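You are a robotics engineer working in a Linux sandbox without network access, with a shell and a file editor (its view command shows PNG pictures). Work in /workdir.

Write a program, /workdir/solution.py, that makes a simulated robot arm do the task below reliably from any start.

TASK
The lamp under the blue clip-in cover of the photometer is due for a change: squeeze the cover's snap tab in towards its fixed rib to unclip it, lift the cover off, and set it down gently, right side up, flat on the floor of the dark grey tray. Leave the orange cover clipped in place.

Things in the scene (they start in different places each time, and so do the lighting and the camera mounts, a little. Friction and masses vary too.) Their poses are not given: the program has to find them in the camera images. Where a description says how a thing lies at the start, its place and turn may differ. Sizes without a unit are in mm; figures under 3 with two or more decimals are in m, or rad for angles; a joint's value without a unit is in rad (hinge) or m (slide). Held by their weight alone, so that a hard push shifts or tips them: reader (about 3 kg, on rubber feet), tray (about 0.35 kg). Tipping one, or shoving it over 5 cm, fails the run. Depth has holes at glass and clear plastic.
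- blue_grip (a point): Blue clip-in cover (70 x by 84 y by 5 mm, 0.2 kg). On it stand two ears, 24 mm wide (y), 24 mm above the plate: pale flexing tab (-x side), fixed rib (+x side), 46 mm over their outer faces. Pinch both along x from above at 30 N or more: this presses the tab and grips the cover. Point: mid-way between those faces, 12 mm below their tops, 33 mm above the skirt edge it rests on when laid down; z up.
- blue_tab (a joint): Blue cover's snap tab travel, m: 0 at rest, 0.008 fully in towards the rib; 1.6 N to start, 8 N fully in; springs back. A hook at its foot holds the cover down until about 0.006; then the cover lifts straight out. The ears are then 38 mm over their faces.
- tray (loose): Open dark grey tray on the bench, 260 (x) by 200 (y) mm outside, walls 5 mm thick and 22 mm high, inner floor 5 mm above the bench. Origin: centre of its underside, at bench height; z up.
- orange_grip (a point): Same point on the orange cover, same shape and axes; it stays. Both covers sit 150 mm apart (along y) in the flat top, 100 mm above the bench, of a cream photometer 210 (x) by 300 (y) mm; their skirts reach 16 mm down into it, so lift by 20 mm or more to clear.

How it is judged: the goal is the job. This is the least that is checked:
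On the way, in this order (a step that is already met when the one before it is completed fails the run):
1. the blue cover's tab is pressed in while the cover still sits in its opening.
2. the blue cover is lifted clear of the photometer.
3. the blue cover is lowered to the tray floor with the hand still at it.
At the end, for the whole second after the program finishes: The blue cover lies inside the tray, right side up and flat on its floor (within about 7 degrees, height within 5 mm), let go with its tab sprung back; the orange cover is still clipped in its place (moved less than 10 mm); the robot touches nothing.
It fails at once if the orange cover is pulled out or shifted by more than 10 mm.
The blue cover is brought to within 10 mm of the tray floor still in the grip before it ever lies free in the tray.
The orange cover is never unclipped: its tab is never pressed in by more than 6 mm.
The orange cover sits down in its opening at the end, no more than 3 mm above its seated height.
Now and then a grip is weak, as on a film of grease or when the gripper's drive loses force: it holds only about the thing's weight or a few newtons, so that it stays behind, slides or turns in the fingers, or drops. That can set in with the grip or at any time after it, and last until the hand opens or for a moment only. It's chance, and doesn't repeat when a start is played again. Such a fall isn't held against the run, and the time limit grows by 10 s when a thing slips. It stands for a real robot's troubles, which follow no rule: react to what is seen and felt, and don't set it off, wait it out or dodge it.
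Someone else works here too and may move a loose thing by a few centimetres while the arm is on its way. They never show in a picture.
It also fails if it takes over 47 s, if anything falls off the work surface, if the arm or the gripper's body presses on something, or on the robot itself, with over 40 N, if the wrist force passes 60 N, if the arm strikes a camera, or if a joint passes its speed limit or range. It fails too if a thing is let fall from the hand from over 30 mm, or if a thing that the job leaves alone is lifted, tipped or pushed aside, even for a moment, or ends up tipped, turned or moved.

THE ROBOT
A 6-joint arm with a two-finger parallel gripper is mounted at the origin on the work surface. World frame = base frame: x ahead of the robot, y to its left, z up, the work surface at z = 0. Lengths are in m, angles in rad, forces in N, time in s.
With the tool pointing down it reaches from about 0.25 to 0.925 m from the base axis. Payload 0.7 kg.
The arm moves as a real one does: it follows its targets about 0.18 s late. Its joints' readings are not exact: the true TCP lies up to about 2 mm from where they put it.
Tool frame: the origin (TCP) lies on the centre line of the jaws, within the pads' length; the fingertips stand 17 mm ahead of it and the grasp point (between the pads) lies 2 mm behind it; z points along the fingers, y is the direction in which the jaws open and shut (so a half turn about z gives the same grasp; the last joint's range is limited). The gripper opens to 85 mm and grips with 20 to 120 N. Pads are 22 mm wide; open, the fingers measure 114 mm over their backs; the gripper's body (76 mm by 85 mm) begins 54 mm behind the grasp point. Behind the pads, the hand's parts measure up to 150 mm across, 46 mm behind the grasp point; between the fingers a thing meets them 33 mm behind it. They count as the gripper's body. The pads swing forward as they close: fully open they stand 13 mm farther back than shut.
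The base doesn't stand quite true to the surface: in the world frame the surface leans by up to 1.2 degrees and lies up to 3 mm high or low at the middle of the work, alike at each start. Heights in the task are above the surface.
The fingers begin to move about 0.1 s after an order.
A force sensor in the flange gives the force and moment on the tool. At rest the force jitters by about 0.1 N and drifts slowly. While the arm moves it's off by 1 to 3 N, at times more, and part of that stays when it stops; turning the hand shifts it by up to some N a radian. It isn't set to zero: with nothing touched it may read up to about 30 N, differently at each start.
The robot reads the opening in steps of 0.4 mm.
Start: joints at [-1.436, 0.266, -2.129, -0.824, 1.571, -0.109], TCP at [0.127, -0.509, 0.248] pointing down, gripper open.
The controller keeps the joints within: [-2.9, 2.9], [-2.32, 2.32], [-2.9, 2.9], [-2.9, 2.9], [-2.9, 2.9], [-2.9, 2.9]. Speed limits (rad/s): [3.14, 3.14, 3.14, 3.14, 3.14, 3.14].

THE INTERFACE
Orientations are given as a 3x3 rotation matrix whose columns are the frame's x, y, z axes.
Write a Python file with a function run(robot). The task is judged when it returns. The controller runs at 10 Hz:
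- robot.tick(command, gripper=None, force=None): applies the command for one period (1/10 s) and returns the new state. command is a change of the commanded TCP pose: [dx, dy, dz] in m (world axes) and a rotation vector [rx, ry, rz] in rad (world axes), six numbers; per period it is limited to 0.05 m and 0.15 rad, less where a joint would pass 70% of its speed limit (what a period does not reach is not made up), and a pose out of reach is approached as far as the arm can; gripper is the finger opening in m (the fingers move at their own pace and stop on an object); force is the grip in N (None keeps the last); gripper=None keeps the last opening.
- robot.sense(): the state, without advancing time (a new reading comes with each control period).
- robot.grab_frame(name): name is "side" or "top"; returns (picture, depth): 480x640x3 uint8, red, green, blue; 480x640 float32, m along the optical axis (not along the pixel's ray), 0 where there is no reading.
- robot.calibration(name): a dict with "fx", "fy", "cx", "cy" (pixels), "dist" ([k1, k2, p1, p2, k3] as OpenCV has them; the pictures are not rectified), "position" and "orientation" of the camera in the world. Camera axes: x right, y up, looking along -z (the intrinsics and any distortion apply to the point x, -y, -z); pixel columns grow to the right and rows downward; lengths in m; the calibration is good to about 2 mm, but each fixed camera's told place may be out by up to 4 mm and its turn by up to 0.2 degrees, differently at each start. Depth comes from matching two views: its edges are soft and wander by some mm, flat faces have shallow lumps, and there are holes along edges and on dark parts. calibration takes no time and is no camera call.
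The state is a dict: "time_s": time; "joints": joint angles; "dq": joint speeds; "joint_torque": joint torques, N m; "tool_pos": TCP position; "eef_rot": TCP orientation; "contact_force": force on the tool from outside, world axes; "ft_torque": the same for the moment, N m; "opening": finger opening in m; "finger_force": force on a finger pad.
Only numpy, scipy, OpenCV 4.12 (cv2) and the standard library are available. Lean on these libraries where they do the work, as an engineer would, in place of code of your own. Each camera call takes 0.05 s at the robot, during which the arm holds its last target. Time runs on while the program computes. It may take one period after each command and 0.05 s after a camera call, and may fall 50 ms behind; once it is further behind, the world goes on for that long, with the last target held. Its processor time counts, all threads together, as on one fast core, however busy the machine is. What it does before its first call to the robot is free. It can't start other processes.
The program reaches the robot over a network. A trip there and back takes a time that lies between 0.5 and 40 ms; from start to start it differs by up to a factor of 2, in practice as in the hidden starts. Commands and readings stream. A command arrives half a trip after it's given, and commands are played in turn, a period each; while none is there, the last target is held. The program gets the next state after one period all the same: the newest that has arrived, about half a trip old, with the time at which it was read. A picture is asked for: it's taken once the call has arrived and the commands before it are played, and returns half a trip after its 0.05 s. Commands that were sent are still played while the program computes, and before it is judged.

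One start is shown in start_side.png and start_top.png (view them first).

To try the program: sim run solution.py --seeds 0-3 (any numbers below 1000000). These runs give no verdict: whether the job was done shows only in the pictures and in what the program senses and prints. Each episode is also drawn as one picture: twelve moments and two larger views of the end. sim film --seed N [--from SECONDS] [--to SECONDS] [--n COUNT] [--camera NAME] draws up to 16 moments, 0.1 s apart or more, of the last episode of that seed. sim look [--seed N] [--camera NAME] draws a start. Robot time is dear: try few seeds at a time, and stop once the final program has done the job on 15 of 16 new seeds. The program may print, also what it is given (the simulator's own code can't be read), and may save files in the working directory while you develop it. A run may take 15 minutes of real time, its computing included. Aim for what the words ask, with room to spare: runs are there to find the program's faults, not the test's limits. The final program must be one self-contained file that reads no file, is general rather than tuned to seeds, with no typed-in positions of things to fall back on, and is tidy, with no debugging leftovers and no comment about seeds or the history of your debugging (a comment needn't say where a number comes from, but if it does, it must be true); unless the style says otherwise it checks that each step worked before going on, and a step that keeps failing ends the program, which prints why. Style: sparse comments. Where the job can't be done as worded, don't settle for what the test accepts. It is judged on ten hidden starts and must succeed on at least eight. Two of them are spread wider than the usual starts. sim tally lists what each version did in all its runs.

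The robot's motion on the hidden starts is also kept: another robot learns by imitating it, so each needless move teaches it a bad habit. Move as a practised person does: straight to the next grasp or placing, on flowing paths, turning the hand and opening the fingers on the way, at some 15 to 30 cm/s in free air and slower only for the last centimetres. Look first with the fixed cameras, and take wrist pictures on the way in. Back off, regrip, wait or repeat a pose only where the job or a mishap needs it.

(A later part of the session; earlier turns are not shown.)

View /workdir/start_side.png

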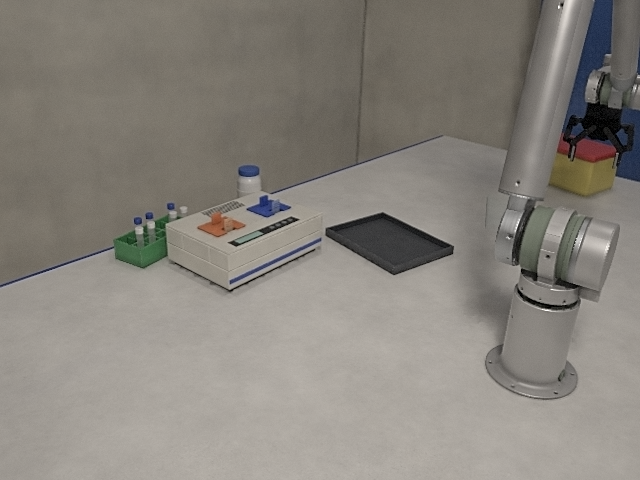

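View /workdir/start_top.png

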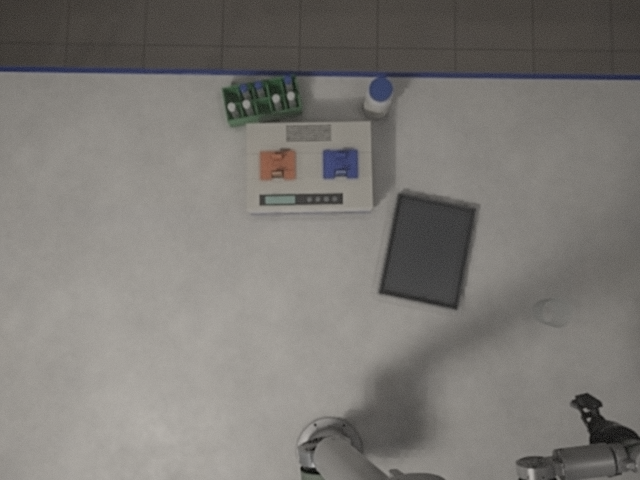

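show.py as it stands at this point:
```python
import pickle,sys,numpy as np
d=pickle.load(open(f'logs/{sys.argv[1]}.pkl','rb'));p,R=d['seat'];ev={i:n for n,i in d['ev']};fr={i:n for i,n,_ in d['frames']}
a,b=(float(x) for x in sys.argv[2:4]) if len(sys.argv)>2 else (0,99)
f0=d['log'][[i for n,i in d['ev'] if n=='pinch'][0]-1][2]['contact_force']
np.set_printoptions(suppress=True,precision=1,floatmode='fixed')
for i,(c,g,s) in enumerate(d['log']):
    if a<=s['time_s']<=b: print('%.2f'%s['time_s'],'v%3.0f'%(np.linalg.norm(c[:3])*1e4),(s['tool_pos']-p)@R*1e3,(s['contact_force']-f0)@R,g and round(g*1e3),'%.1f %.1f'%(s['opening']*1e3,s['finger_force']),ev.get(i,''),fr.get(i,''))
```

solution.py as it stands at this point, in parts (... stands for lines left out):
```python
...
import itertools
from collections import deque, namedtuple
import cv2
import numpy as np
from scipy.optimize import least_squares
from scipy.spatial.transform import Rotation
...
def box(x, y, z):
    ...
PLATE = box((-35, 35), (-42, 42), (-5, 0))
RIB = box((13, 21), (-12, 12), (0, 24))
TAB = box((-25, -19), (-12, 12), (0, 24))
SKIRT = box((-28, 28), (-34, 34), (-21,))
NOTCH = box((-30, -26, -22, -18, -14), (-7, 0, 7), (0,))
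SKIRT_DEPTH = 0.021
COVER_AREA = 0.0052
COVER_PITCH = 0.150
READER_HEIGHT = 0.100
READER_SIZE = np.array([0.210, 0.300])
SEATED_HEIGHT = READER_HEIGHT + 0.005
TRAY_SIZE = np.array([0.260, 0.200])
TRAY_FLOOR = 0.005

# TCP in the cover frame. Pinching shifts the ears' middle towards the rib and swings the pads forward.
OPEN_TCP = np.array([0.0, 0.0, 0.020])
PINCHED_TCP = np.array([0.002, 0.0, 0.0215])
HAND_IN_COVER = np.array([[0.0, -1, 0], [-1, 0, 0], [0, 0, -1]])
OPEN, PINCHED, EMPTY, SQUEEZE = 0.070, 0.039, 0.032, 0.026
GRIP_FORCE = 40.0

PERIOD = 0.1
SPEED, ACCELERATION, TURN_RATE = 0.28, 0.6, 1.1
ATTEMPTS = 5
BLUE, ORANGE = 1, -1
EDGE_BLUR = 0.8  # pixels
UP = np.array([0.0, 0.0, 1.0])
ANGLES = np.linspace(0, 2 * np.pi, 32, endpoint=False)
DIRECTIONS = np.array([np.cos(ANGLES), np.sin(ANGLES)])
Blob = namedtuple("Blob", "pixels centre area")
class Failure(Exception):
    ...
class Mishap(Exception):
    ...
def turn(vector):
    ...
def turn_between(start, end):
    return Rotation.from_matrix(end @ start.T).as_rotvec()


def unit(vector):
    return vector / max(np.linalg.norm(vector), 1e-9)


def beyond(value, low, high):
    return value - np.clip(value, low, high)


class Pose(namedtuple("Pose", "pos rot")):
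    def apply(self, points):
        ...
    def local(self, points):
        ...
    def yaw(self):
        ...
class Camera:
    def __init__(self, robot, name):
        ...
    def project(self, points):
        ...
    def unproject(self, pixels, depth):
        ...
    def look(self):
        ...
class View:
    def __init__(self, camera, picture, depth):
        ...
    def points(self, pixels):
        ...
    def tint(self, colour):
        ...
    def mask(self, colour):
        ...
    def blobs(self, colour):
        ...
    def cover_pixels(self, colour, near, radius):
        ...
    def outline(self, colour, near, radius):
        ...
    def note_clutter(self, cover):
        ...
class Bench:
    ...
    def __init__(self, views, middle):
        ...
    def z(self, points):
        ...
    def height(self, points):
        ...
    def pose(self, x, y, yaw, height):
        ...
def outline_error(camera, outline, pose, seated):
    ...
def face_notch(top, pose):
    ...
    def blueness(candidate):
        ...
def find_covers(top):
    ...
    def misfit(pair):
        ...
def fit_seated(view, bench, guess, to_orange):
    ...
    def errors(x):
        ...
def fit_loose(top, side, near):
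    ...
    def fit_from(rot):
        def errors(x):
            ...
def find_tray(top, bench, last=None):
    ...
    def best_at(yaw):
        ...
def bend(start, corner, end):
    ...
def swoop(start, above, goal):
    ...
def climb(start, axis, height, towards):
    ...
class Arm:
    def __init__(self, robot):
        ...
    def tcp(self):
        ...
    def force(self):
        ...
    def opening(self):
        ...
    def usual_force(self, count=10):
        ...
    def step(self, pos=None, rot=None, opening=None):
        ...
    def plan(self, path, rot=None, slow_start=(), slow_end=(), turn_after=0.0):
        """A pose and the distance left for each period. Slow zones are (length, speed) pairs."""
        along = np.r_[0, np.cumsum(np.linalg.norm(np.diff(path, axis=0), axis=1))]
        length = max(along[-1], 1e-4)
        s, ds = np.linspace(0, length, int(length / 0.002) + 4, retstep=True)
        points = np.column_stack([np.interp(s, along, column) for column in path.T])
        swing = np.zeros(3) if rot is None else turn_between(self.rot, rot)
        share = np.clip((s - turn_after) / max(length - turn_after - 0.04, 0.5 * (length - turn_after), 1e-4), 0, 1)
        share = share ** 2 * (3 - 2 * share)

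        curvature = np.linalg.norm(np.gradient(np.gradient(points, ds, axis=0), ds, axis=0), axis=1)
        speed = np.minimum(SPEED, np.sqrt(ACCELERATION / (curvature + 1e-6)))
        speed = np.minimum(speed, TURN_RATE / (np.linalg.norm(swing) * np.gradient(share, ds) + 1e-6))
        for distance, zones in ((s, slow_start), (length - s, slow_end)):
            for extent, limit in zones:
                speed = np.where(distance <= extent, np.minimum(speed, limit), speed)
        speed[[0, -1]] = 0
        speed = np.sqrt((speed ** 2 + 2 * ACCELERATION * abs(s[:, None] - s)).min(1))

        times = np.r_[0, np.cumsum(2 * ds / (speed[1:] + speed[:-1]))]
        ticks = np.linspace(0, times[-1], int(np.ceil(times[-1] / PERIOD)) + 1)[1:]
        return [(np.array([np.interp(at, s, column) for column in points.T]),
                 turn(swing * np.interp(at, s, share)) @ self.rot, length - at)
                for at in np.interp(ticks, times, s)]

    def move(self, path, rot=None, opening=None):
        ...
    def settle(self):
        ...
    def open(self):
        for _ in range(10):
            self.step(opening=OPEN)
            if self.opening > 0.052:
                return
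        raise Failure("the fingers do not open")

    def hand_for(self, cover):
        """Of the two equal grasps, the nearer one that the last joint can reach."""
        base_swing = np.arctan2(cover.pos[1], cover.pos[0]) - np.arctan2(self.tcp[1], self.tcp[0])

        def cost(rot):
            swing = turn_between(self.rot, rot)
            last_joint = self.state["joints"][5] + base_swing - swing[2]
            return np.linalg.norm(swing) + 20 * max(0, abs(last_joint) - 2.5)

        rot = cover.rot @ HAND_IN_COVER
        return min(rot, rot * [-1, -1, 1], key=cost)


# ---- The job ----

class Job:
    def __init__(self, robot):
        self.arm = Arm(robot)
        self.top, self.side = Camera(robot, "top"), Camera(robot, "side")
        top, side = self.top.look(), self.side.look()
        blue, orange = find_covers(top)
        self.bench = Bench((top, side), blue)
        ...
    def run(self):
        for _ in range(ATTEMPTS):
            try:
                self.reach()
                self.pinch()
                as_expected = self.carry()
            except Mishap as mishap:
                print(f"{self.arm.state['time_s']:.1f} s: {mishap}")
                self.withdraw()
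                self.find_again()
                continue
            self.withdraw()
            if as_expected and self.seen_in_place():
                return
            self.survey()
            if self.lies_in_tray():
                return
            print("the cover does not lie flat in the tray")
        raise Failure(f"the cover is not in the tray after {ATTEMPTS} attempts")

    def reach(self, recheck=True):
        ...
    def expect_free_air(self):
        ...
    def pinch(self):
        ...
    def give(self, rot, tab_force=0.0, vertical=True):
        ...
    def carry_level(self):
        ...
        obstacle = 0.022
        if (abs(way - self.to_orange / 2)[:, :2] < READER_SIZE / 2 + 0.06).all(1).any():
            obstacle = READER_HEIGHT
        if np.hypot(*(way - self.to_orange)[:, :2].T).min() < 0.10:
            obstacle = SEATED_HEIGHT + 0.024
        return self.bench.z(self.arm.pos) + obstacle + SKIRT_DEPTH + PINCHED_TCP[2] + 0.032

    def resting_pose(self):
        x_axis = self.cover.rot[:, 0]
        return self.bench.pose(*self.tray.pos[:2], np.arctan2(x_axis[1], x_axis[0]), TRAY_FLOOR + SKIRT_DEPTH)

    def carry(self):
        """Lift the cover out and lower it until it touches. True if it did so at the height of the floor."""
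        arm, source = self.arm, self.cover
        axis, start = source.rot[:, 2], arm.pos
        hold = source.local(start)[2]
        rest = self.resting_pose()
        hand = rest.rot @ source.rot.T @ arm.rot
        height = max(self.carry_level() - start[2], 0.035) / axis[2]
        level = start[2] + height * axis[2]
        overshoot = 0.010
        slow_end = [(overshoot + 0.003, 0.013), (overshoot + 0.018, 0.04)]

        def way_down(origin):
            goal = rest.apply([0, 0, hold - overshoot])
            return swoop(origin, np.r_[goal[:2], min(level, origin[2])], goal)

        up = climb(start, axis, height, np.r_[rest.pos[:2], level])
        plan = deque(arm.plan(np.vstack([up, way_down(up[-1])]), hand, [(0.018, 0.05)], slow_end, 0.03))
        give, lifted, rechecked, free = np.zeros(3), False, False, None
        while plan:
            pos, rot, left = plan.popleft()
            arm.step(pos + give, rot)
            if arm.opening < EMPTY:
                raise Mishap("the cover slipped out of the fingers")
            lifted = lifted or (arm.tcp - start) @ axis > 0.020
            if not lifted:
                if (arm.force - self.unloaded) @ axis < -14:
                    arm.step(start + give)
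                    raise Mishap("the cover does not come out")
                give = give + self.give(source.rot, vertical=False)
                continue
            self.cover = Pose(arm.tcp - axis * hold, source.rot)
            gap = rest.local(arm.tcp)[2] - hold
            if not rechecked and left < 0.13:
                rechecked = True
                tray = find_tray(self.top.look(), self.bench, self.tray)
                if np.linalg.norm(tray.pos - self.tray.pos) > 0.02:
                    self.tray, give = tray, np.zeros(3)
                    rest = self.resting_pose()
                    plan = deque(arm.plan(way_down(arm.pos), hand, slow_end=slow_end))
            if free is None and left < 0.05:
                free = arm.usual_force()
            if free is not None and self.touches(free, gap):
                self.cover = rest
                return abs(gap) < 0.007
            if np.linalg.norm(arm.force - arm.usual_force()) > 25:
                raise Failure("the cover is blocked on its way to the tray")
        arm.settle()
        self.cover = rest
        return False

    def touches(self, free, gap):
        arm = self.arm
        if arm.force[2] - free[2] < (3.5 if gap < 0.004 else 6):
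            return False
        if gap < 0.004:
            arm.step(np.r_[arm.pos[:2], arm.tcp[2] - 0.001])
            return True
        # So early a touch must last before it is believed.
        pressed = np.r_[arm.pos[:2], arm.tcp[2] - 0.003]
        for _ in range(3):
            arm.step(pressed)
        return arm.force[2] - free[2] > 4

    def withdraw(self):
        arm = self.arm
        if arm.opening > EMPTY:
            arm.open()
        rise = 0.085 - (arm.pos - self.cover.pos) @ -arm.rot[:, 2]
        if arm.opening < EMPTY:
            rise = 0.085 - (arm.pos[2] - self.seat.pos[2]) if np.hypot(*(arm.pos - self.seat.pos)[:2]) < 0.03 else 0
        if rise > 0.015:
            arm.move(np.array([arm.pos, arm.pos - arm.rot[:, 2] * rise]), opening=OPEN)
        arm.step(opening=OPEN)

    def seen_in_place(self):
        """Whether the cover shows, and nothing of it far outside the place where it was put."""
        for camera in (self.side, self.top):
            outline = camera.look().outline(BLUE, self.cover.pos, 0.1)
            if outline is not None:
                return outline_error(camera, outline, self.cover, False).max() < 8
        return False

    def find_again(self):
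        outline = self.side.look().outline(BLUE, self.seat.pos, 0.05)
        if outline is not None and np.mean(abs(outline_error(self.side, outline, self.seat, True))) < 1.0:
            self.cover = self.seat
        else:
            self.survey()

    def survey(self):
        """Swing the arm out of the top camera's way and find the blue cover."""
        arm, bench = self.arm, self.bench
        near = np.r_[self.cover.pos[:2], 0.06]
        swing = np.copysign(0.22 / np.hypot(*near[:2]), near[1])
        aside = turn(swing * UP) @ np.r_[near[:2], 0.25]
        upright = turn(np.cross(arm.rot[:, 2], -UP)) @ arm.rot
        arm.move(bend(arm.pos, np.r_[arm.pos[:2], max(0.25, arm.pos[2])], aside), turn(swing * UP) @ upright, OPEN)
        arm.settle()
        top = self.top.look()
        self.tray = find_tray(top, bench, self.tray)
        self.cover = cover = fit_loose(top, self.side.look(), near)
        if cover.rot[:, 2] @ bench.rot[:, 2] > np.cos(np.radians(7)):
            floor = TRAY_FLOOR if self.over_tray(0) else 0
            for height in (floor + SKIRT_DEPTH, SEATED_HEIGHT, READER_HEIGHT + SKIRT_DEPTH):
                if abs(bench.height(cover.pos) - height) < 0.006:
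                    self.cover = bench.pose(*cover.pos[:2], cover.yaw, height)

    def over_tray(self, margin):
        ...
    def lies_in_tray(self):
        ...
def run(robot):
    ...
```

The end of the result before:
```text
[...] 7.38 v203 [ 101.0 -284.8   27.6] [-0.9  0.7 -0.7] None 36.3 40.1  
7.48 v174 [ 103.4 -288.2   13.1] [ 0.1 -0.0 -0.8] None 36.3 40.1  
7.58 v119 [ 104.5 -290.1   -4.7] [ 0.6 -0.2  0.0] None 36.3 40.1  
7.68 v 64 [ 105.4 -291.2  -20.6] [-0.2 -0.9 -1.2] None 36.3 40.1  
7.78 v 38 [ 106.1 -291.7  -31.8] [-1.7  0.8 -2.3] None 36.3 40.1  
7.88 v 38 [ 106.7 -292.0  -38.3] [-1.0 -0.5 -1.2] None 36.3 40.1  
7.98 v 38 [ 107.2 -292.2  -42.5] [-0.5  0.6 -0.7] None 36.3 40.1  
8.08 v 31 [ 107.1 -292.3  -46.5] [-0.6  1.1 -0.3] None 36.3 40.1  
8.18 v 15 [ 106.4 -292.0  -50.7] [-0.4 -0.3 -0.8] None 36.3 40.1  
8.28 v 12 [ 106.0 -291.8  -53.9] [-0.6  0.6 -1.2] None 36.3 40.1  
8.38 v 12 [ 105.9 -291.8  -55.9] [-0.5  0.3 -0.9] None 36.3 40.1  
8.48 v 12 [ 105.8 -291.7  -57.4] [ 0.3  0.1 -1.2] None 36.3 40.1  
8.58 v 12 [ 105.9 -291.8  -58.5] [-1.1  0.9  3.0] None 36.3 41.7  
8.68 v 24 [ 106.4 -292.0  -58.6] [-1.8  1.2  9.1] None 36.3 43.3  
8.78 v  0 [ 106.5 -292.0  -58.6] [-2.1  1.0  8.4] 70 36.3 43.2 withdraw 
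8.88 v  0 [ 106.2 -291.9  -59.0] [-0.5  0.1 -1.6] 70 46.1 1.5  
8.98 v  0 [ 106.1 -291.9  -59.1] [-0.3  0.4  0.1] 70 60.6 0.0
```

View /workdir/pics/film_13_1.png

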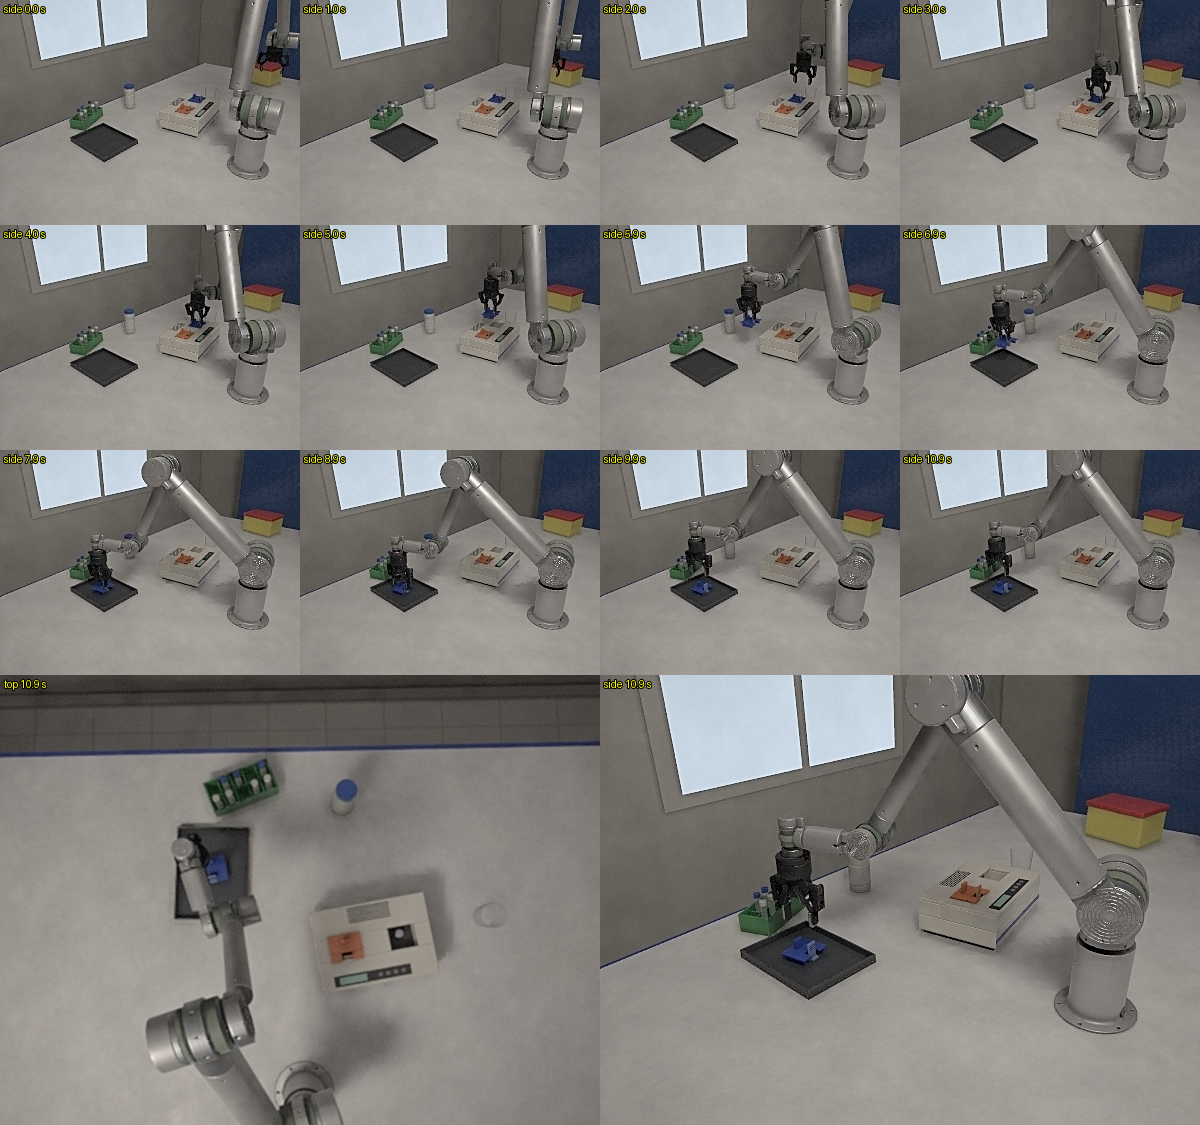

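```bash
cd /workdir; python - <<'E'
s=open('solution.py').read()
def rep(a,b):
    global s
    assert s.count(a)==1,a
    s=s.replace(a,b)
def between(a,b,new):
    global s
    i=s.index(a);j=s.index(b,i);s=s[:i]+new+s[j:]
rep("OPEN_TCP = np.array([0.0, 0.0, 0.020])","OPEN_TCP = np.array([0.0, 0.0, 0.0195])")
rep("[0.002, 0.0, 0.0215]","[0.002, 0.0, 0.022]")
rep('''def beyond(''','''def ease(share):
    share = np.clip(share, 0, 1)
    return share ** 2 * (3 - 2 * share)


def beyond(''')
between("        share = np.clip((s - turn_after)","\n        curvature",'''        share = ease((s - turn_after) / max(length - turn_after - 0.04, 0.5 * (length - turn_after), 1e-4))
''')
between("    def hand_for(","\n\n# ---- The job",'''    def overwind(self, pos, rot):
        """How far a pose would take the last joint beyond a safe range."""
        base_swing = np.arctan2(pos[1], pos[0]) - np.arctan2(self.tcp[1], self.tcp[0])
        return beyond(self.state["joints"][5] + base_swing - turn_between(self.rot, rot)[2], -2.55, 2.55)

    def hand_for(self, cover):
        """Of the two equal grasps, the nearer one that the last joint can reach."""
        rot = cover.rot @ HAND_IN_COVER
        return min(rot, rot * [-1, -1, 1],
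                   key=lambda r: np.linalg.norm(turn_between(self.rot, r)) + 20 * abs(self.overwind(cover.pos, r)))
''')
rep("as_expected = self.carry()","touched = self.carry()")
rep("if as_expected and","if touched and")
between("    def resting_pose(","    def touches(",'''    def resting_pose(self):
        """Level in the middle of the tray, turned no more than the wrist needs."""
        rest = self.bench.pose(*self.tray.pos[:2], self.cover.yaw, TRAY_FLOOR + SKIRT_DEPTH)
        unwind = self.arm.overwind(rest.pos, rest.rot @ self.cover.rot.T @ self.arm.rot)
        return Pose(rest.pos, rest.rot @ turn(unwind * UP))

    def carry(self):
        """Lift the cover out and lower it into the tray. True if it was felt to touch the floor."""
        arm, source, rest = self.arm, self.cover, self.resting_pose()
        axis, start = source.rot[:, 2], arm.pos
        hold, overshoot = source.local(start)[2], 0.010
        goal = rest.apply([0, 0, hold - overshoot])
        above = np.r_[goal[:2], max(self.carry_level(), start[2] + 0.035)]
        up = climb(start, axis, (above[2] - start[2]) / axis[2], above)
        plan = arm.plan(np.vstack([up, swoop(up[-1], above, goal)]), rest.rot @ source.rot.T @ arm.rot,
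                        slow_start=[(0.018, 0.05)], turn_after=0.03,
                        slow_end=[(overshoot + 0.003, 0.013), (overshoot + 0.018, 0.04)])
        give, tray_shift = np.zeros(3), np.zeros(3)
        lifted, looked_at, free, touched = False, None, None, False
        for pos, rot, left in plan:
            blend = ease((looked_at - left) / (looked_at - 0.025)) if looked_at else 0
            arm.step(pos + give + blend * tray_shift, rot)
            if arm.opening < EMPTY:
                raise Mishap("the cover slipped out of the fingers")
            lifted = lifted or (arm.tcp - start) @ axis > 0.020
            if not lifted:
                if (arm.force - self.unloaded) @ axis < -14:
                    arm.step(start + give)
                    raise Mishap("the cover does not come out")
                give += self.give(source.rot, vertical=False)
                continue
            if looked_at is None and 0.06 < left < 0.15:
                looked_at = left
                self.tray = find_tray(self.top.look(), self.bench, self.tray)
                shift = self.tray.apply([0, 0, SKIRT_DEPTH]) - rest.pos
                tray_shift = shift * (np.linalg.norm(shift) > 0.012)
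            if free is None and left < 0.05:
                free = arm.usual_force()
            if free is not None and self.touches(free, rest.local(arm.tcp)[2] - hold):
                touched = True
                break
            if np.linalg.norm(arm.force - arm.usual_force()) > 25:
                arm.step(arm.tcp)
                raise Failure("the cover is blocked on its way to the tray")
        self.cover = Pose(rest.pos + tray_shift, rest.rot)
        return touched

''')
between("    def withdraw(","    def find_again(",'''    def withdraw(self):
        """Let go, and back off if the hand is still at the cover."""
        arm = self.arm
        if arm.opening > EMPTY:
            arm.open()
        x, y, z = self.cover.local(arm.pos)
        if np.hypot(x, y) < 0.05 and z < 0.07:
            arm.move(np.array([arm.pos, arm.pos + self.cover.rot[:, 2] * (0.085 - z)]), opening=OPEN)
        arm.step(opening=OPEN)

    def seen_in_place(self):
        """Whether the cover shows where it was put, with the tray around it."""
        views = self.top.look(), self.side.look()
        self.tray = find_tray(views[0], self.bench, self.tray)
        outlines = [(view.camera, view.outline(BLUE, self.cover.pos, 0.1)) for view in views]
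        excess = [outline_error(camera, outline, self.cover, False).max()
                  for camera, outline in outlines if outline is not None]
        return self.over_tray(0.01) and max(excess, default=np.inf) < 8

''')
rep("near = np.r_[self.cover.pos[:2], 0.06]","near = np.r_[arm.tcp[:2], 0.06]")
open('solution.py','w').write(s)
E
cat > inj.py <<'E'

def drop(s,g):
    j=getattr(s,'job',None)
    if j is None: return g
    a=j.arm
    if s.drop==0 and s.phase=='carry':
        case=MODE[int(round(j.seat.pos[0]*100))%len(MODE)] if isinstance(MODE,list) else MODE.get(min(MODE,key=lambda k:abs(k-j.seat.pos[0]*1e3)))
        d=np.hypot(*(a.tcp-j.seat.pos)[:2]);e=np.hypot(*(a.tcp-j.tray.pos)[:2])
        if (case[0]=='z' and j.seat.local(a.tcp)[2]>case[1]) or (case[0]=='d' and d>case[1]) or (case[0]=='e' and e<case[1]):
            s.drop=1;print('INJECT',case)
    if 1<=s.drop<=3:
        s.drop+=1;return .05 if s.drop<4 else .026
    return g
E
(cat inj.py; echo "MODE={406:('d',.015),516:('z',.024),546:('e',.03),676:('e',.16)}") > i1.py; python mk.py i1.py; sim run dev.py --seeds 1-4
```

```text
seed 1: ran (16.54 s, 0.06 s of it while the program computed)
  peaks (forces smoothed over 0.04 s; joint_speed as a share of its limit): {'wrist_N': 17.18, 'joint_speed': 0.2}
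  printed:
    reach None t2.8 cover [ 406. -258.  104.] yaw 9 tilt 0 tray [601. 249.] tcp [ 0.1 -0.3 22.1] q6 0.73
    pinch None t3.8 cover [ 406. -258.  104.] yaw 9 tilt 0 tray [601. 249.] tcp [ 4.4  0.2 21.8] q6 0.73
    INJECT ('d', 0.015)
    carry exc t5.3 cover [ 406. -258.  104.] yaw 9 tilt 0 tray [601. 249.] tcp [ 66.3  99.6 100.5] q6 0.98
    5.3 s: the cover slipped out of the fingers
    survey None t7.2 cover [ 479. -181.  120.] yaw 7 tilt 0 tray [601. 249.] tcp [-132.2 -116.9  131.4] q6 1.04
    find_again None t7.2 cover [ 479. -181.  120.] yaw 7 tilt 0 tray [601. 249.] tcp [-132.2 -116.9  131.4] q6 1.04
    reach None t9.3 cover [ 479. -181.  120.] yaw 7 tilt 0 tray [601. 249.] tcp [ 0.3 -0.9 22.2] q6 0.98
    pinch None t10.0 cover [ 479. -181.  120.] yaw 7 tilt 0 tray [601. 249.] tcp [ 2.5 -0.1 21.8] q6 0.97
    carry True t14.0 cover [601. 249.  26.] yaw 7 tilt 0 tray [601. 249.] tcp [ 1.7  0.1 21. ] q6 1.75
    seen_in_place True t15.1 cover [601. 249.  26.] yaw 7 tilt 0 tray [601. 249.] tcp [-0.4  0.1 80.2] q6 1.75
    The blue cover lies in the tray.
    log 406_-258
seed 2: ran (16.36 s)
  peaks (forces smoothed over 0.04 s; joint_speed as a share of its limit): {'wrist_N': 10.3, 'joint_speed': 0.39}; upsets: ['tray was moved 19 mm at 11.9 s']
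  printed:
    reach None t4.1 cover [516. 126. 107.] yaw 4 tilt 0 tray [ 626. -143.] tcp [ 0.2 -0.4 22. ] q6 1.62
    pinch None t4.8 cover [516. 126. 107.] yaw 4 tilt 0 tray [ 626. -143.] tcp [ 1.2 -0.3 20.9] q6 1.62
    INJECT ('z', 0.024)
    carry exc t5.7 cover [516. 126. 107.] yaw 4 tilt 0 tray [ 626. -143.] tcp [ 5.3 -8.3 64.6] q6 1.60
    5.7 s: the cover slipped out of the fingers
    survey None t7.6 cover [524. 126. 117.] yaw 5 tilt 18 tray [ 631. -144.] tcp [-20.2 184.6 145.6] q6 1.58
    find_again None t7.6 cover [524. 126. 117.] yaw 5 tilt 18 tray [ 631. -144.] tcp [-20.2 184.6 145.6] q6 1.58
    reach None t9.6 cover [524. 126. 117.] yaw 5 tilt 18 tray [ 626. -143.] tcp [-0.4 -0.1 21.9] q6 1.61
    pinch None t10.3 cover [524. 126. 117.] yaw 5 tilt 18 tray [ 626. -143.] tcp [ 2.6 -0.2 21.8] q6 1.61
    carry True t13.8 cover [ 644. -156.   27.] yaw 5 tilt 0 tray [ 644. -156.] tcp [ 1.5 -0.9 20.5] q6 1.16
    seen_in_place True t14.9 cover [ 644. -156.   27.] yaw 5 tilt 0 tray [ 644. -156.] tcp [-0.4 -0.  80.7] q6 1.16
    The blue cover lies in the tray.
    log 516_126
seed 3: ran (17.11 s)
  peaks (forces smoothed over 0.04 s; joint_speed as a share of its limit): {'wrist_N': 17.37, 'joint_speed': 0.25}; upsets: ['tray was moved 25 mm at 3.5 s']
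  printed:
    reach None t3.6 cover [546. -69. 106.] yaw -3 tilt 0 tray [543. 224.] tcp [ 0.3 -0.4 22.1] q6 1.39
    pinch None t4.3 cover [546. -69. 106.] yaw -3 tilt 0 tray [543. 224.] tcp [ 1.5 -0.3 21.1] q6 1.39
    INJECT ('e', 0.03)
    carry exc t6.9 cover [546. -69. 106.] yaw -3 tilt 0 tray [544. 229.] tcp [-14.1 293.7 -33.9] q6 1.91
    6.9 s: the cover slipped out of the fingers
    survey None t9.1 cover [578. 221.  27.] yaw -2 tilt 0 tray [543. 224.] tcp [-158.7  178.1  224.9] q6 1.91
    find_again None t9.1 cover [578. 221.  27.] yaw -2 tilt 0 tray [543. 224.] tcp [-158.7  178.1  224.9] q6 1.91
    reach None t11.4 cover [578. 221.  27.] yaw -2 tilt 0 tray [543. 224.] tcp [ 0.2 -0.2 21.9] q6 1.88
    pinch None t12.1 cover [578. 221.  27.] yaw -2 tilt 0 tray [543. 224.] tcp [ 2.2 -0.6 21.8] q6 1.88
    carry True t14.5 cover [543. 224.  27.] yaw -2 tilt 0 tray [543. 224.] tcp [ 1.2  0.2 22.1] q6 1.90
    seen_in_place True t15.6 cover [543. 224.  27.] yaw -2 tilt 0 tray [543. 224.] tcp [-1.5 -0.7 79.3] q6 1.90
    The blue cover lies in the tray.
    log 546_-69
seed 4: ran (37.55 s, 0.07 s of it while the program computed)
  peaks (forces smoothed over 0.04 s; joint_speed as a share of its limit): {'wrist_N': 32.78, 'joint_speed': 0.26}
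  printed:
    reach None t4.4 cover [676. 115. 102.] yaw -9 tilt 0 tray [ 541. -263.] tcp [ 0.5 -0.3 21.9] q6 1.81
    pinch None t5.1 cover [676. 115. 102.] yaw -9 tilt 0 tray [ 541. -263.] tcp [ 2.   0.2 22. ] q6 1.81
    INJECT ('e', 0.16)
    carry exc t7.6 cover [676. 115. 102.] yaw -9 tilt 0 tray [ 541. -263.] tcp [ -63.7 -371.5   36.7] q6 1.22
    7.6 s: the cover slipped out of the fingers
    survey None t9.7 cover [ 679. -238.   26.] yaw 173 tilt 2 tray [ 541. -263.] tcp [237.8 217.6 220.1] q6 1.21
    find_again None t9.7 cover [ 679. -238.   26.] yaw 173 tilt 2 tray [ 541. -263.] tcp [237.8 217.6 220.1] q6 1.21
    reach None t12.3 cover [ 679. -238.   26.] yaw 173 tilt 2 tray [ 541. -263.] tcp [-2.   0.9 24.3] q6 1.27
    pinch exc t13.6 cover [ 679. -238.   26.] yaw 173 tilt 2 tray [ 541. -263.] tcp [-0.4  0.5 27.8] q6 1.27
    13.6 s: the fingers missed the ears
    survey None t16.5 cover [ 669. -237.   26.] yaw 174 tilt 2 tray [ 546. -264.] tcp [ 69.1 209.5 221.6] q6 1.27
    find_again None t16.5 cover [ 669. -237.   26.] yaw 174 tilt 2 tray [ 546. -264.] tcp [ 69.1 209.5 221.6] q6 1.27
    reach None t18.8 cover [ 669. -237.   26.] yaw 174 tilt 2 tray [ 546. -264.] tcp [-1.5 -0.7 23.5] q6 1.27
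    pinch exc t20.1 cover [ 669. -237.   26.] yaw 174 tilt 2 tray [ 546. -264.] tcp [ 0.4 -0.9 27.1] q6 1.27
    20.1 s: the fingers missed the ears
    survey None t23.0 cover [ 661. -236.   27.] yaw 173 tilt 4 tray [ 546. -264.] tcp [ 88.4 206.8 215.5] q6 1.27
    find_again None t23.0 cover [ 661. -236.   27.] yaw 173 tilt 4 tray [ 546. -264.] tcp [ 88.4 206.8 215.5] q6 1.27
    reach None t25.3 cover [ 661. -236.   27.] yaw 173 tilt 4 tray [ 546. -264.] tcp [-1.7 -0.6 23.9] q6 1.28
    pinch exc t26.6 cover [ 661. -236.   27.] yaw 173 tilt 4 tray [ 546. -264.] tcp [ 0.6 -0.8 27.3] q6 1.28
    26.6 s: the fingers missed the ears
    survey None t29.5 cover [ 652. -234.   26.] yaw 173 tilt 4 tray [ 536. -268.] tcp [ 84.  208.2 215.1] q6 1.27
    find_again None t29.5 cover [ 652. -234.   26.] yaw 173 tilt 4 tray [ 536. -268.] tcp [ 84.  208.2 215.1] q6 1.27
    reach None t31.9 cover [ 652. -234.   26.] yaw 173 tilt 4 tray [ 536. -263.] tcp [-1.6 -0.7 23.5] q6 1.28
    pinch exc t33.1 cover [ 652. -234.   26.] yaw 173 tilt 4 tray [ 536. -263.] tcp [ 0.5 -0.8 27.1] q6 1.28
    33.1 s: the fingers missed the ears
    survey None t36.0 cover [ 639. -234.   27.] yaw 174 tilt 5 tray [ 531. -267.] tcp [ 83.2 206.4 213.9] q6 1.27
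    find_again None t36.0 cover [ 639. -234.   27.] yaw 174 tilt 5 tray [ 531. -267.] tcp [ 83.2 206.4 213.9] q6 1.27
    Stopped: the cover is not in the tray after 5 attempts.
    log 676_115
seed 1 drawn, picture: /workdir/pics/film_17_1.png
seed 2 drawn, picture: /workdir/pics/film_17_2.png
seed 3 drawn, picture: /workdir/pics/film_17_3.png
seed 4 drawn, picture: /workdir/pics/film_17_4.png
4 run
```

View /workdir/pics/film_17_4.png

```bash
cd /workdir; cat > t4.py <<'E'
import pickle,cv2,numpy as np,sys
import solution as S
ims=[]
for tag in sys.argv[1:]:
    d=pickle.load(open(f'logs/{tag}.pkl','rb'))
    class R:
        def calibration(s,n): return d['cams'][n][2]
    cams={n:S.Camera(R(),n) for n in d['cams']}
    for n,c in cams.items(): c.pos,c.blue_clutter=d['cams'][n][:2]
    for i in [i for n,i in d['ev'] if n=='survey'][:2]:
        fr=[f for f in d['frames'] if f[0]>i][:2];V=[S.View(cams[n],*f) for _,n,f in fr]
        try: p=S.fit_loose(*V,np.r_[d['log'][i-1][2]['tool_pos'][:2],.06])
        except S.Failure as e:
            print(e);px=V[0].cover_pixels(1,np.r_[d['log'][i-1][2]['tool_pos'][:2],.06],.35);p=S.Pose(np.median(V[0].points(px),0),np.eye(3))
        print(tag,p.pos,p.rot[:,2]);col=[]
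        for v in V:
            u=np.int32(v.camera.project(p.pos))-32;I=cv2.resize(np.clip(v.picture[u[1]:u[1]+64,u[0]:u[0]+64]*1.5,0,255).astype('u1'),None,fx=6,fy=6,interpolation=2)
            for B,c in((S.PLATE,(255,255,0)),(S.RIB,(255,0,0)),(S.TAB,(0,255,0))):
                cv2.polylines(I,[cv2.convexHull(np.int32((v.camera.project(p.apply(B))-u+.5)*6))],1,c)
            col.append(I)
        ims.append(np.vstack(col))
cv2.imwrite('pics/z.png',np.hstack(ims)[...,::-1])
E
python t4.py 406_-258 516_126 546_-69 676_115;  python show.py 676_115 6.5 14
```

View /workdir/pics/z.png

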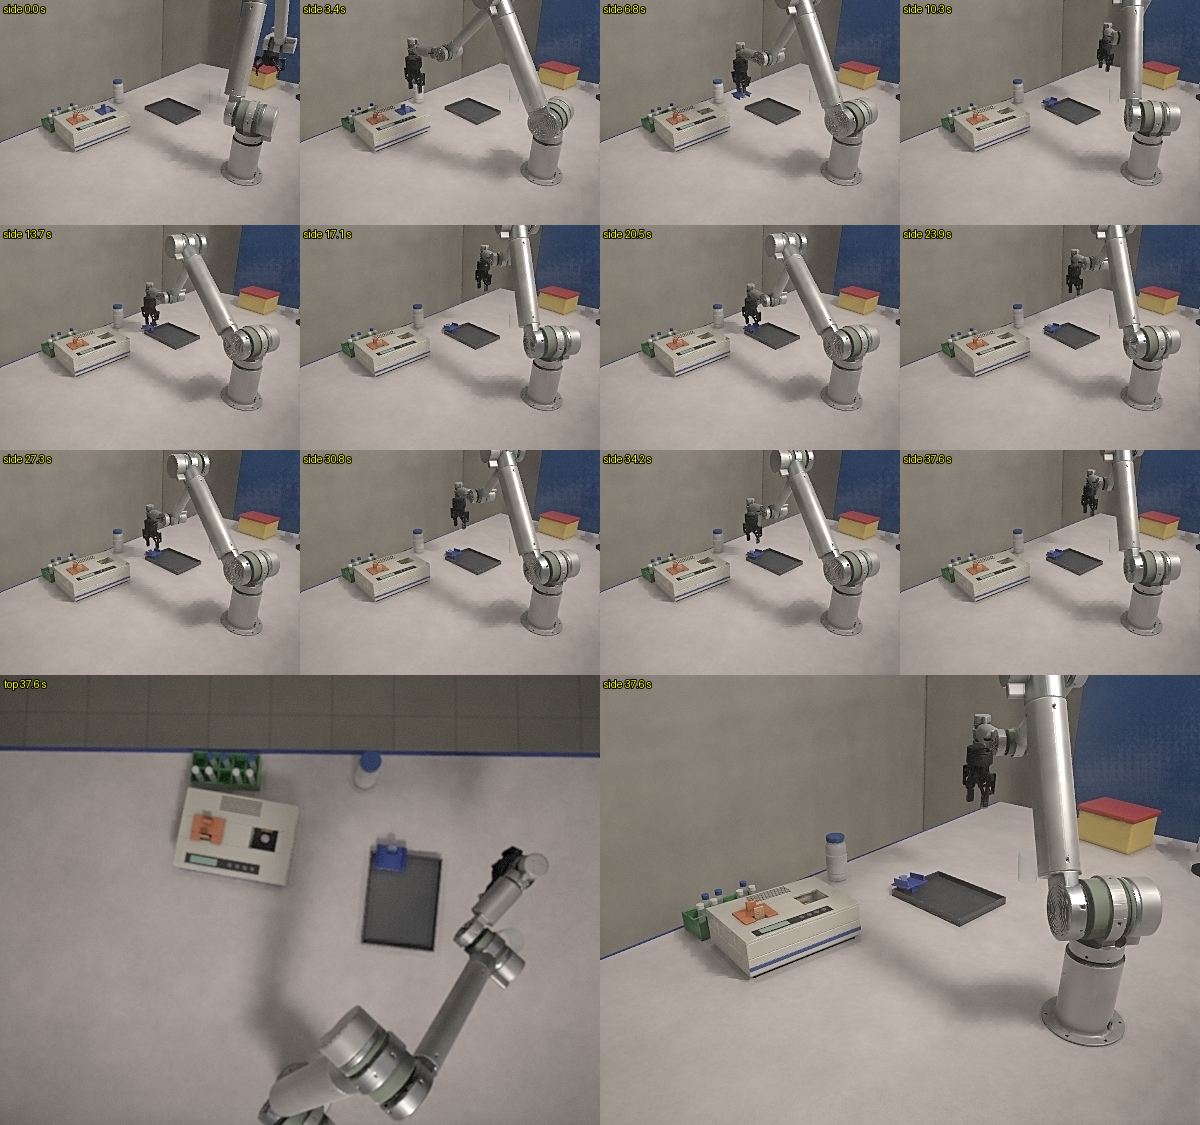

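```text
406_-258 [ 0.47881299 -0.18119249  0.11853276] [-0.00791768 -0.02401373  0.99968027]
516_126 [0.52410454 0.12627468 0.11689929] [-0.30304285 -0.04194221  0.95205351]
546_-69 [0.57800057 0.22136228 0.02499719] [-0.00719649 -0.01765643  0.99981821]
676_115 [ 0.67854474 -0.2379275   0.0258439 ] [ 0.03543849 -0.01259843  0.99929245]
676_115 [ 0.66927646 -0.23718971  0.02556196] [-9.50725215e-04  3.21659412e-02  9.99482090e-01]
6.50 v276 [ -16.9 -121.0   70.5] [-0.5  1.5 -2.4] None 36.7 40.4  
6.60 v276 [ -22.1 -147.9   70.5] [ 0.1  1.0 -1.9] None 36.7 40.4  
6.70 v276 [ -27.2 -174.9   70.5] [ 0.7 -0.3 -2.2] None 36.7 40.4  
6.80 v276 [ -32.4 -201.9   70.5] [-1.0  1.9 -3.0] None 36.7 40.4  
6.90 v276 [ -37.5 -228.9   70.5] [ 1.3  1.6 -1.3] None 36.7 40.4  
7.00 v275 [ -42.7 -255.9   70.5] [ 1.4  0.2 -1.3] None 36.7 40.4  
7.10 v264 [ -47.7 -282.9   69.8] [-0.5 -0.3 -2.1] 50 36.7 40.4  
7.20 v238 [ -52.5 -309.3   68.8] [-0.7 -0.5 -1.5] 50 46.1 1.1  
7.38 v217 [ -59.4 -347.6   59.4] [-0.4 -1.1 -0.3] 26 50.1 0.0  top
7.48 v218 [ -61.4 -359.2   51.0] [-0.4 -0.1  1.4] None 40.3 0.0  
7.58 v227 [ -63.7 -371.5   36.7] [-0.6 -0.3  0.2] None 26.5 0.0  
7.68 v  0 [ -65.7 -382.2   18.9] [ 1.3 -0.0  0.6] 70 26.1 0.0 withdraw 
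7.87 v 27 [ -68.6 -389.9   -0.9] [ 1.2  0.4 -0.0] 70 47.9 0.0 survey side
7.97 v 79 [ -68.5 -390.6   -1.6] [0.6 0.6 0.2] 70 62.8 0.0  
8.07 v133 [ -69.0 -390.6   -1.0] [ 0.4 -0.2 -1.3] 70 70.1 0.0  
8.17 v186 [ -71.1 -390.5    5.1] [ 0.5 -1.2 -1.0] 70 70.1 0.0  
8.27 v217 [ -72.6 -391.7   18.4] [ 0.2  0.8 -0.3] 70 70.1 0.0  
8.37 v214 [ -73.9 -395.3   36.1] [-0.9  1.2 -0.7] 70 70.1 0.0  
8.47 v217 [ -76.5 -401.5   55.3] [-1.6  1.7  0.1] 70 70.1 0.0  
8.57 v217 [ -80.8 -410.6   74.0] [-1.5  0.5 -1.4] 70 70.1 0.0  
8.67 v227 [ -86.5 -422.4   90.8] [ 1.4  1.7 -0.1] 70 70.1 0.0  
8.77 v243 [ -93.7 -437.0  105.2] [ 1.2  2.2 -0.5] 70 70.1 0.0  
8.87 v258 [-102.1 -454.2  117.4] [0.1 1.4 0.0] 70 70.1 0.0  
8.97 v264 [-111.7 -473.9  127.2] [ 2.9  2.6 -0.3] 70 70.1 0.0  
9.07 v239 [-122.3 -495.6  134.7] [-0.0  1.9  0.9] 70 70.1 0.0  
9.17 v186 [-133.1 -517.6  139.9] [-0.9  0.5  2.2] 70 70.1 0.0  
9.27 v133 [-143.2 -537.8  142.9] [ 1.6  0.2 -0.2] 70 70.1 0.0  
9.37 v 79 [-151.4 -554.1  145.0] [0.4 1.3 0.3] 70 70.1 0.0  
9.47 v 27 [-156.9 -566.5  147.5] [ 0.5  1.2 -0.1] 70 70.1 0.0  
9.57 v  0 [-160.1 -574.0  149.3] [-0.4  0.3  0.4] None 70.1 0.0  
9.67 v  0 [-161.4 -577.3  150.0] [0.5 1.4 0.4] None 70.1 0.0  
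9.93 v 29 [-161.8 -578.7  148.4] [0.2 1.4 0.0] 70 70.1 0.0 reach side
10.03 v 85 [-161.7 -578.9  147.9] [-0.2  1.1  0.2] 70 70.1 0.0  
10.12 v143 [-160.6 -578.0  146.8] [-0.8  0.9  0.3] 70 70.1 0.0  
10.22 v200 [-154.7 -571.7  144.7] [-0.5  1.9  0.4] 70 70.1 0.0  
10.32 v256 [-143.8 -561.1  142.2] [-0.8  0.4 -1.7] 70 70.1 0.0  
10.43 v274 [-129.2 -546.4  138.5] [-0.9  1.3 -1.3] 70 70.1 0.0  
10.53 v274 [-112.3 -529.2  133.9] [-1.3  0.4 -2.2] 70 70.1 0.0  
10.62 v274 [ -94.0 -510.7  128.9] [-1.0 -0.7 -0.6] 70 70.1 0.0  
10.72 v274 [ -74.8 -492.0  124.2] [-1.2 -0.7 -1.8] 70 70.1 0.0  
10.82 v274 [ -55.6 -473.0  119.4] [ 0.3 -0.4 -1.8] 70 70.1 0.0  
10.93 v273 [ -36.8 -453.7  114.2] [ 0.1  0.2 -1.3] 70 70.1 0.0  
11.03 v273 [ -18.0 -434.6  108.6] [-0.2  1.6  1.3] 70 70.1 0.0  
11.12 v260 [   0.5 -415.8  101.4] [-0.4  0.2  1.8] 70 70.1 0.0  
11.22 v244 [  17.5 -398.0   91.0] [-0.5  0.3  1.4] 70 70.1 0.0  
11.32 v242 [  31.4 -382.1   76.4] [-0.6  0.2 -1.8] 70 70.1 0.0  
11.43 v251 [  43.3 -369.3   59.4] [-0.0  0.6 -0.2] 70 70.1 0.0  
11.53 v234 [  52.1 -359.7   39.1] [ 0.9  0.5 -2.0] 70 70.1 0.0  
11.62 v177 [  57.5 -353.1   16.5] [ 0.3 -0.7 -1.2] 70 70.1 0.0  
11.72 v119 [  60.2 -349.6   -4.9] [ 0.4  1.3 -0.7] 70 70.1 0.0  
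11.82 v 65 [  62.0 -348.6  -21.4] [-0.0  0.1 -0.2] 70 70.1 0.0  
11.93 v 49 [  62.9 -348.6  -32.5] [-0.4 -0.7  1.5] 70 70.1 0.0  
12.03 v 49 [  62.1 -348.5  -40.5] [ 0.3 -0.7  0.0] 70 70.1 0.0  
12.12 v 28 [  61.4 -348.4  -46.4] [ 0.0  0.3 -0.4] 70 70.1 0.0  
12.30 v  0 [  62.1 -348.6  -51.4] [ 1.7 -0.0  6.3] 60 70.1 3.3  top
12.40 v  6 [  62.9 -348.8  -51.2] [ 3.7  0.3 14.3] 55 61.0 8.9 pinch 
12.50 v 14 [  64.2 -349.2  -50.0] [ 3.9 -0.1 21.9] 51 55.5 26.1  
12.60 v 25 [  64.7 -349.4  -49.1] [ 4.8  0.4 23.1] 48 53.0 32.9  
12.70 v 25 [  64.7 -349.4  -48.4] [ 2.7 -0.2 16.3] 44 51.2 46.4  
12.80 v 17 [  64.0 -349.2  -48.2] [ 3.0 -1.0 11.8] 40 51.2 44.7  
12.90 v  5 [  62.6 -348.9  -48.0] [ 2.3 -0.7  9.0] 26 50.8 43.7  
13.00 v  2 [  61.4 -348.6  -47.9] [ 2.0 -0.5  7.3] 26 50.8 43.1  
13.10 v  0 [  60.9 -348.4  -47.8] [ 1.7 -0.3  5.9] 26 50.8 42.9  
13.20 v  0 [  60.7 -348.4  -47.8] [ 2.0 -0.3  6.1] 26 50.8 42.8  
13.30 v  0 [  60.7 -348.4  -47.8] [ 1.7 -0.4  6.2] 26 50.8 42.8  
13.40 v  0 [  60.6 -348.4  -47.8] [ 2.0 -0.6  6.0] 26 50.8 42.7  
13.50 v  0 [  60.6 -348.4  -47.8] [ 1.6 -0.4  5.7] 26 50.8 42.8  
13.60 v  0 [  60.6 -348.4  -47.8] [ 1.6 -0.2  6.2] 26 50.8 42.8  
13.70 v  0 [  60.6 -348.4  -47.8] [ 1.5 -0.2  5.9] 70 50.8 42.8 withdraw 
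13.80 v  0 [  59.4 -348.1  -48.7] [-0.1 -0.5  3.9] 70 60.3 1.7  
13.90 v 24 [  57.9 -347.7  -49.9] [ 0.3  0.3 -0.3] 70 70.1 0.0  
14.00 v 68 [  57.7 -347.6  -48.7] [0.3 0.4 0.0] 70 70.1 0.0
```

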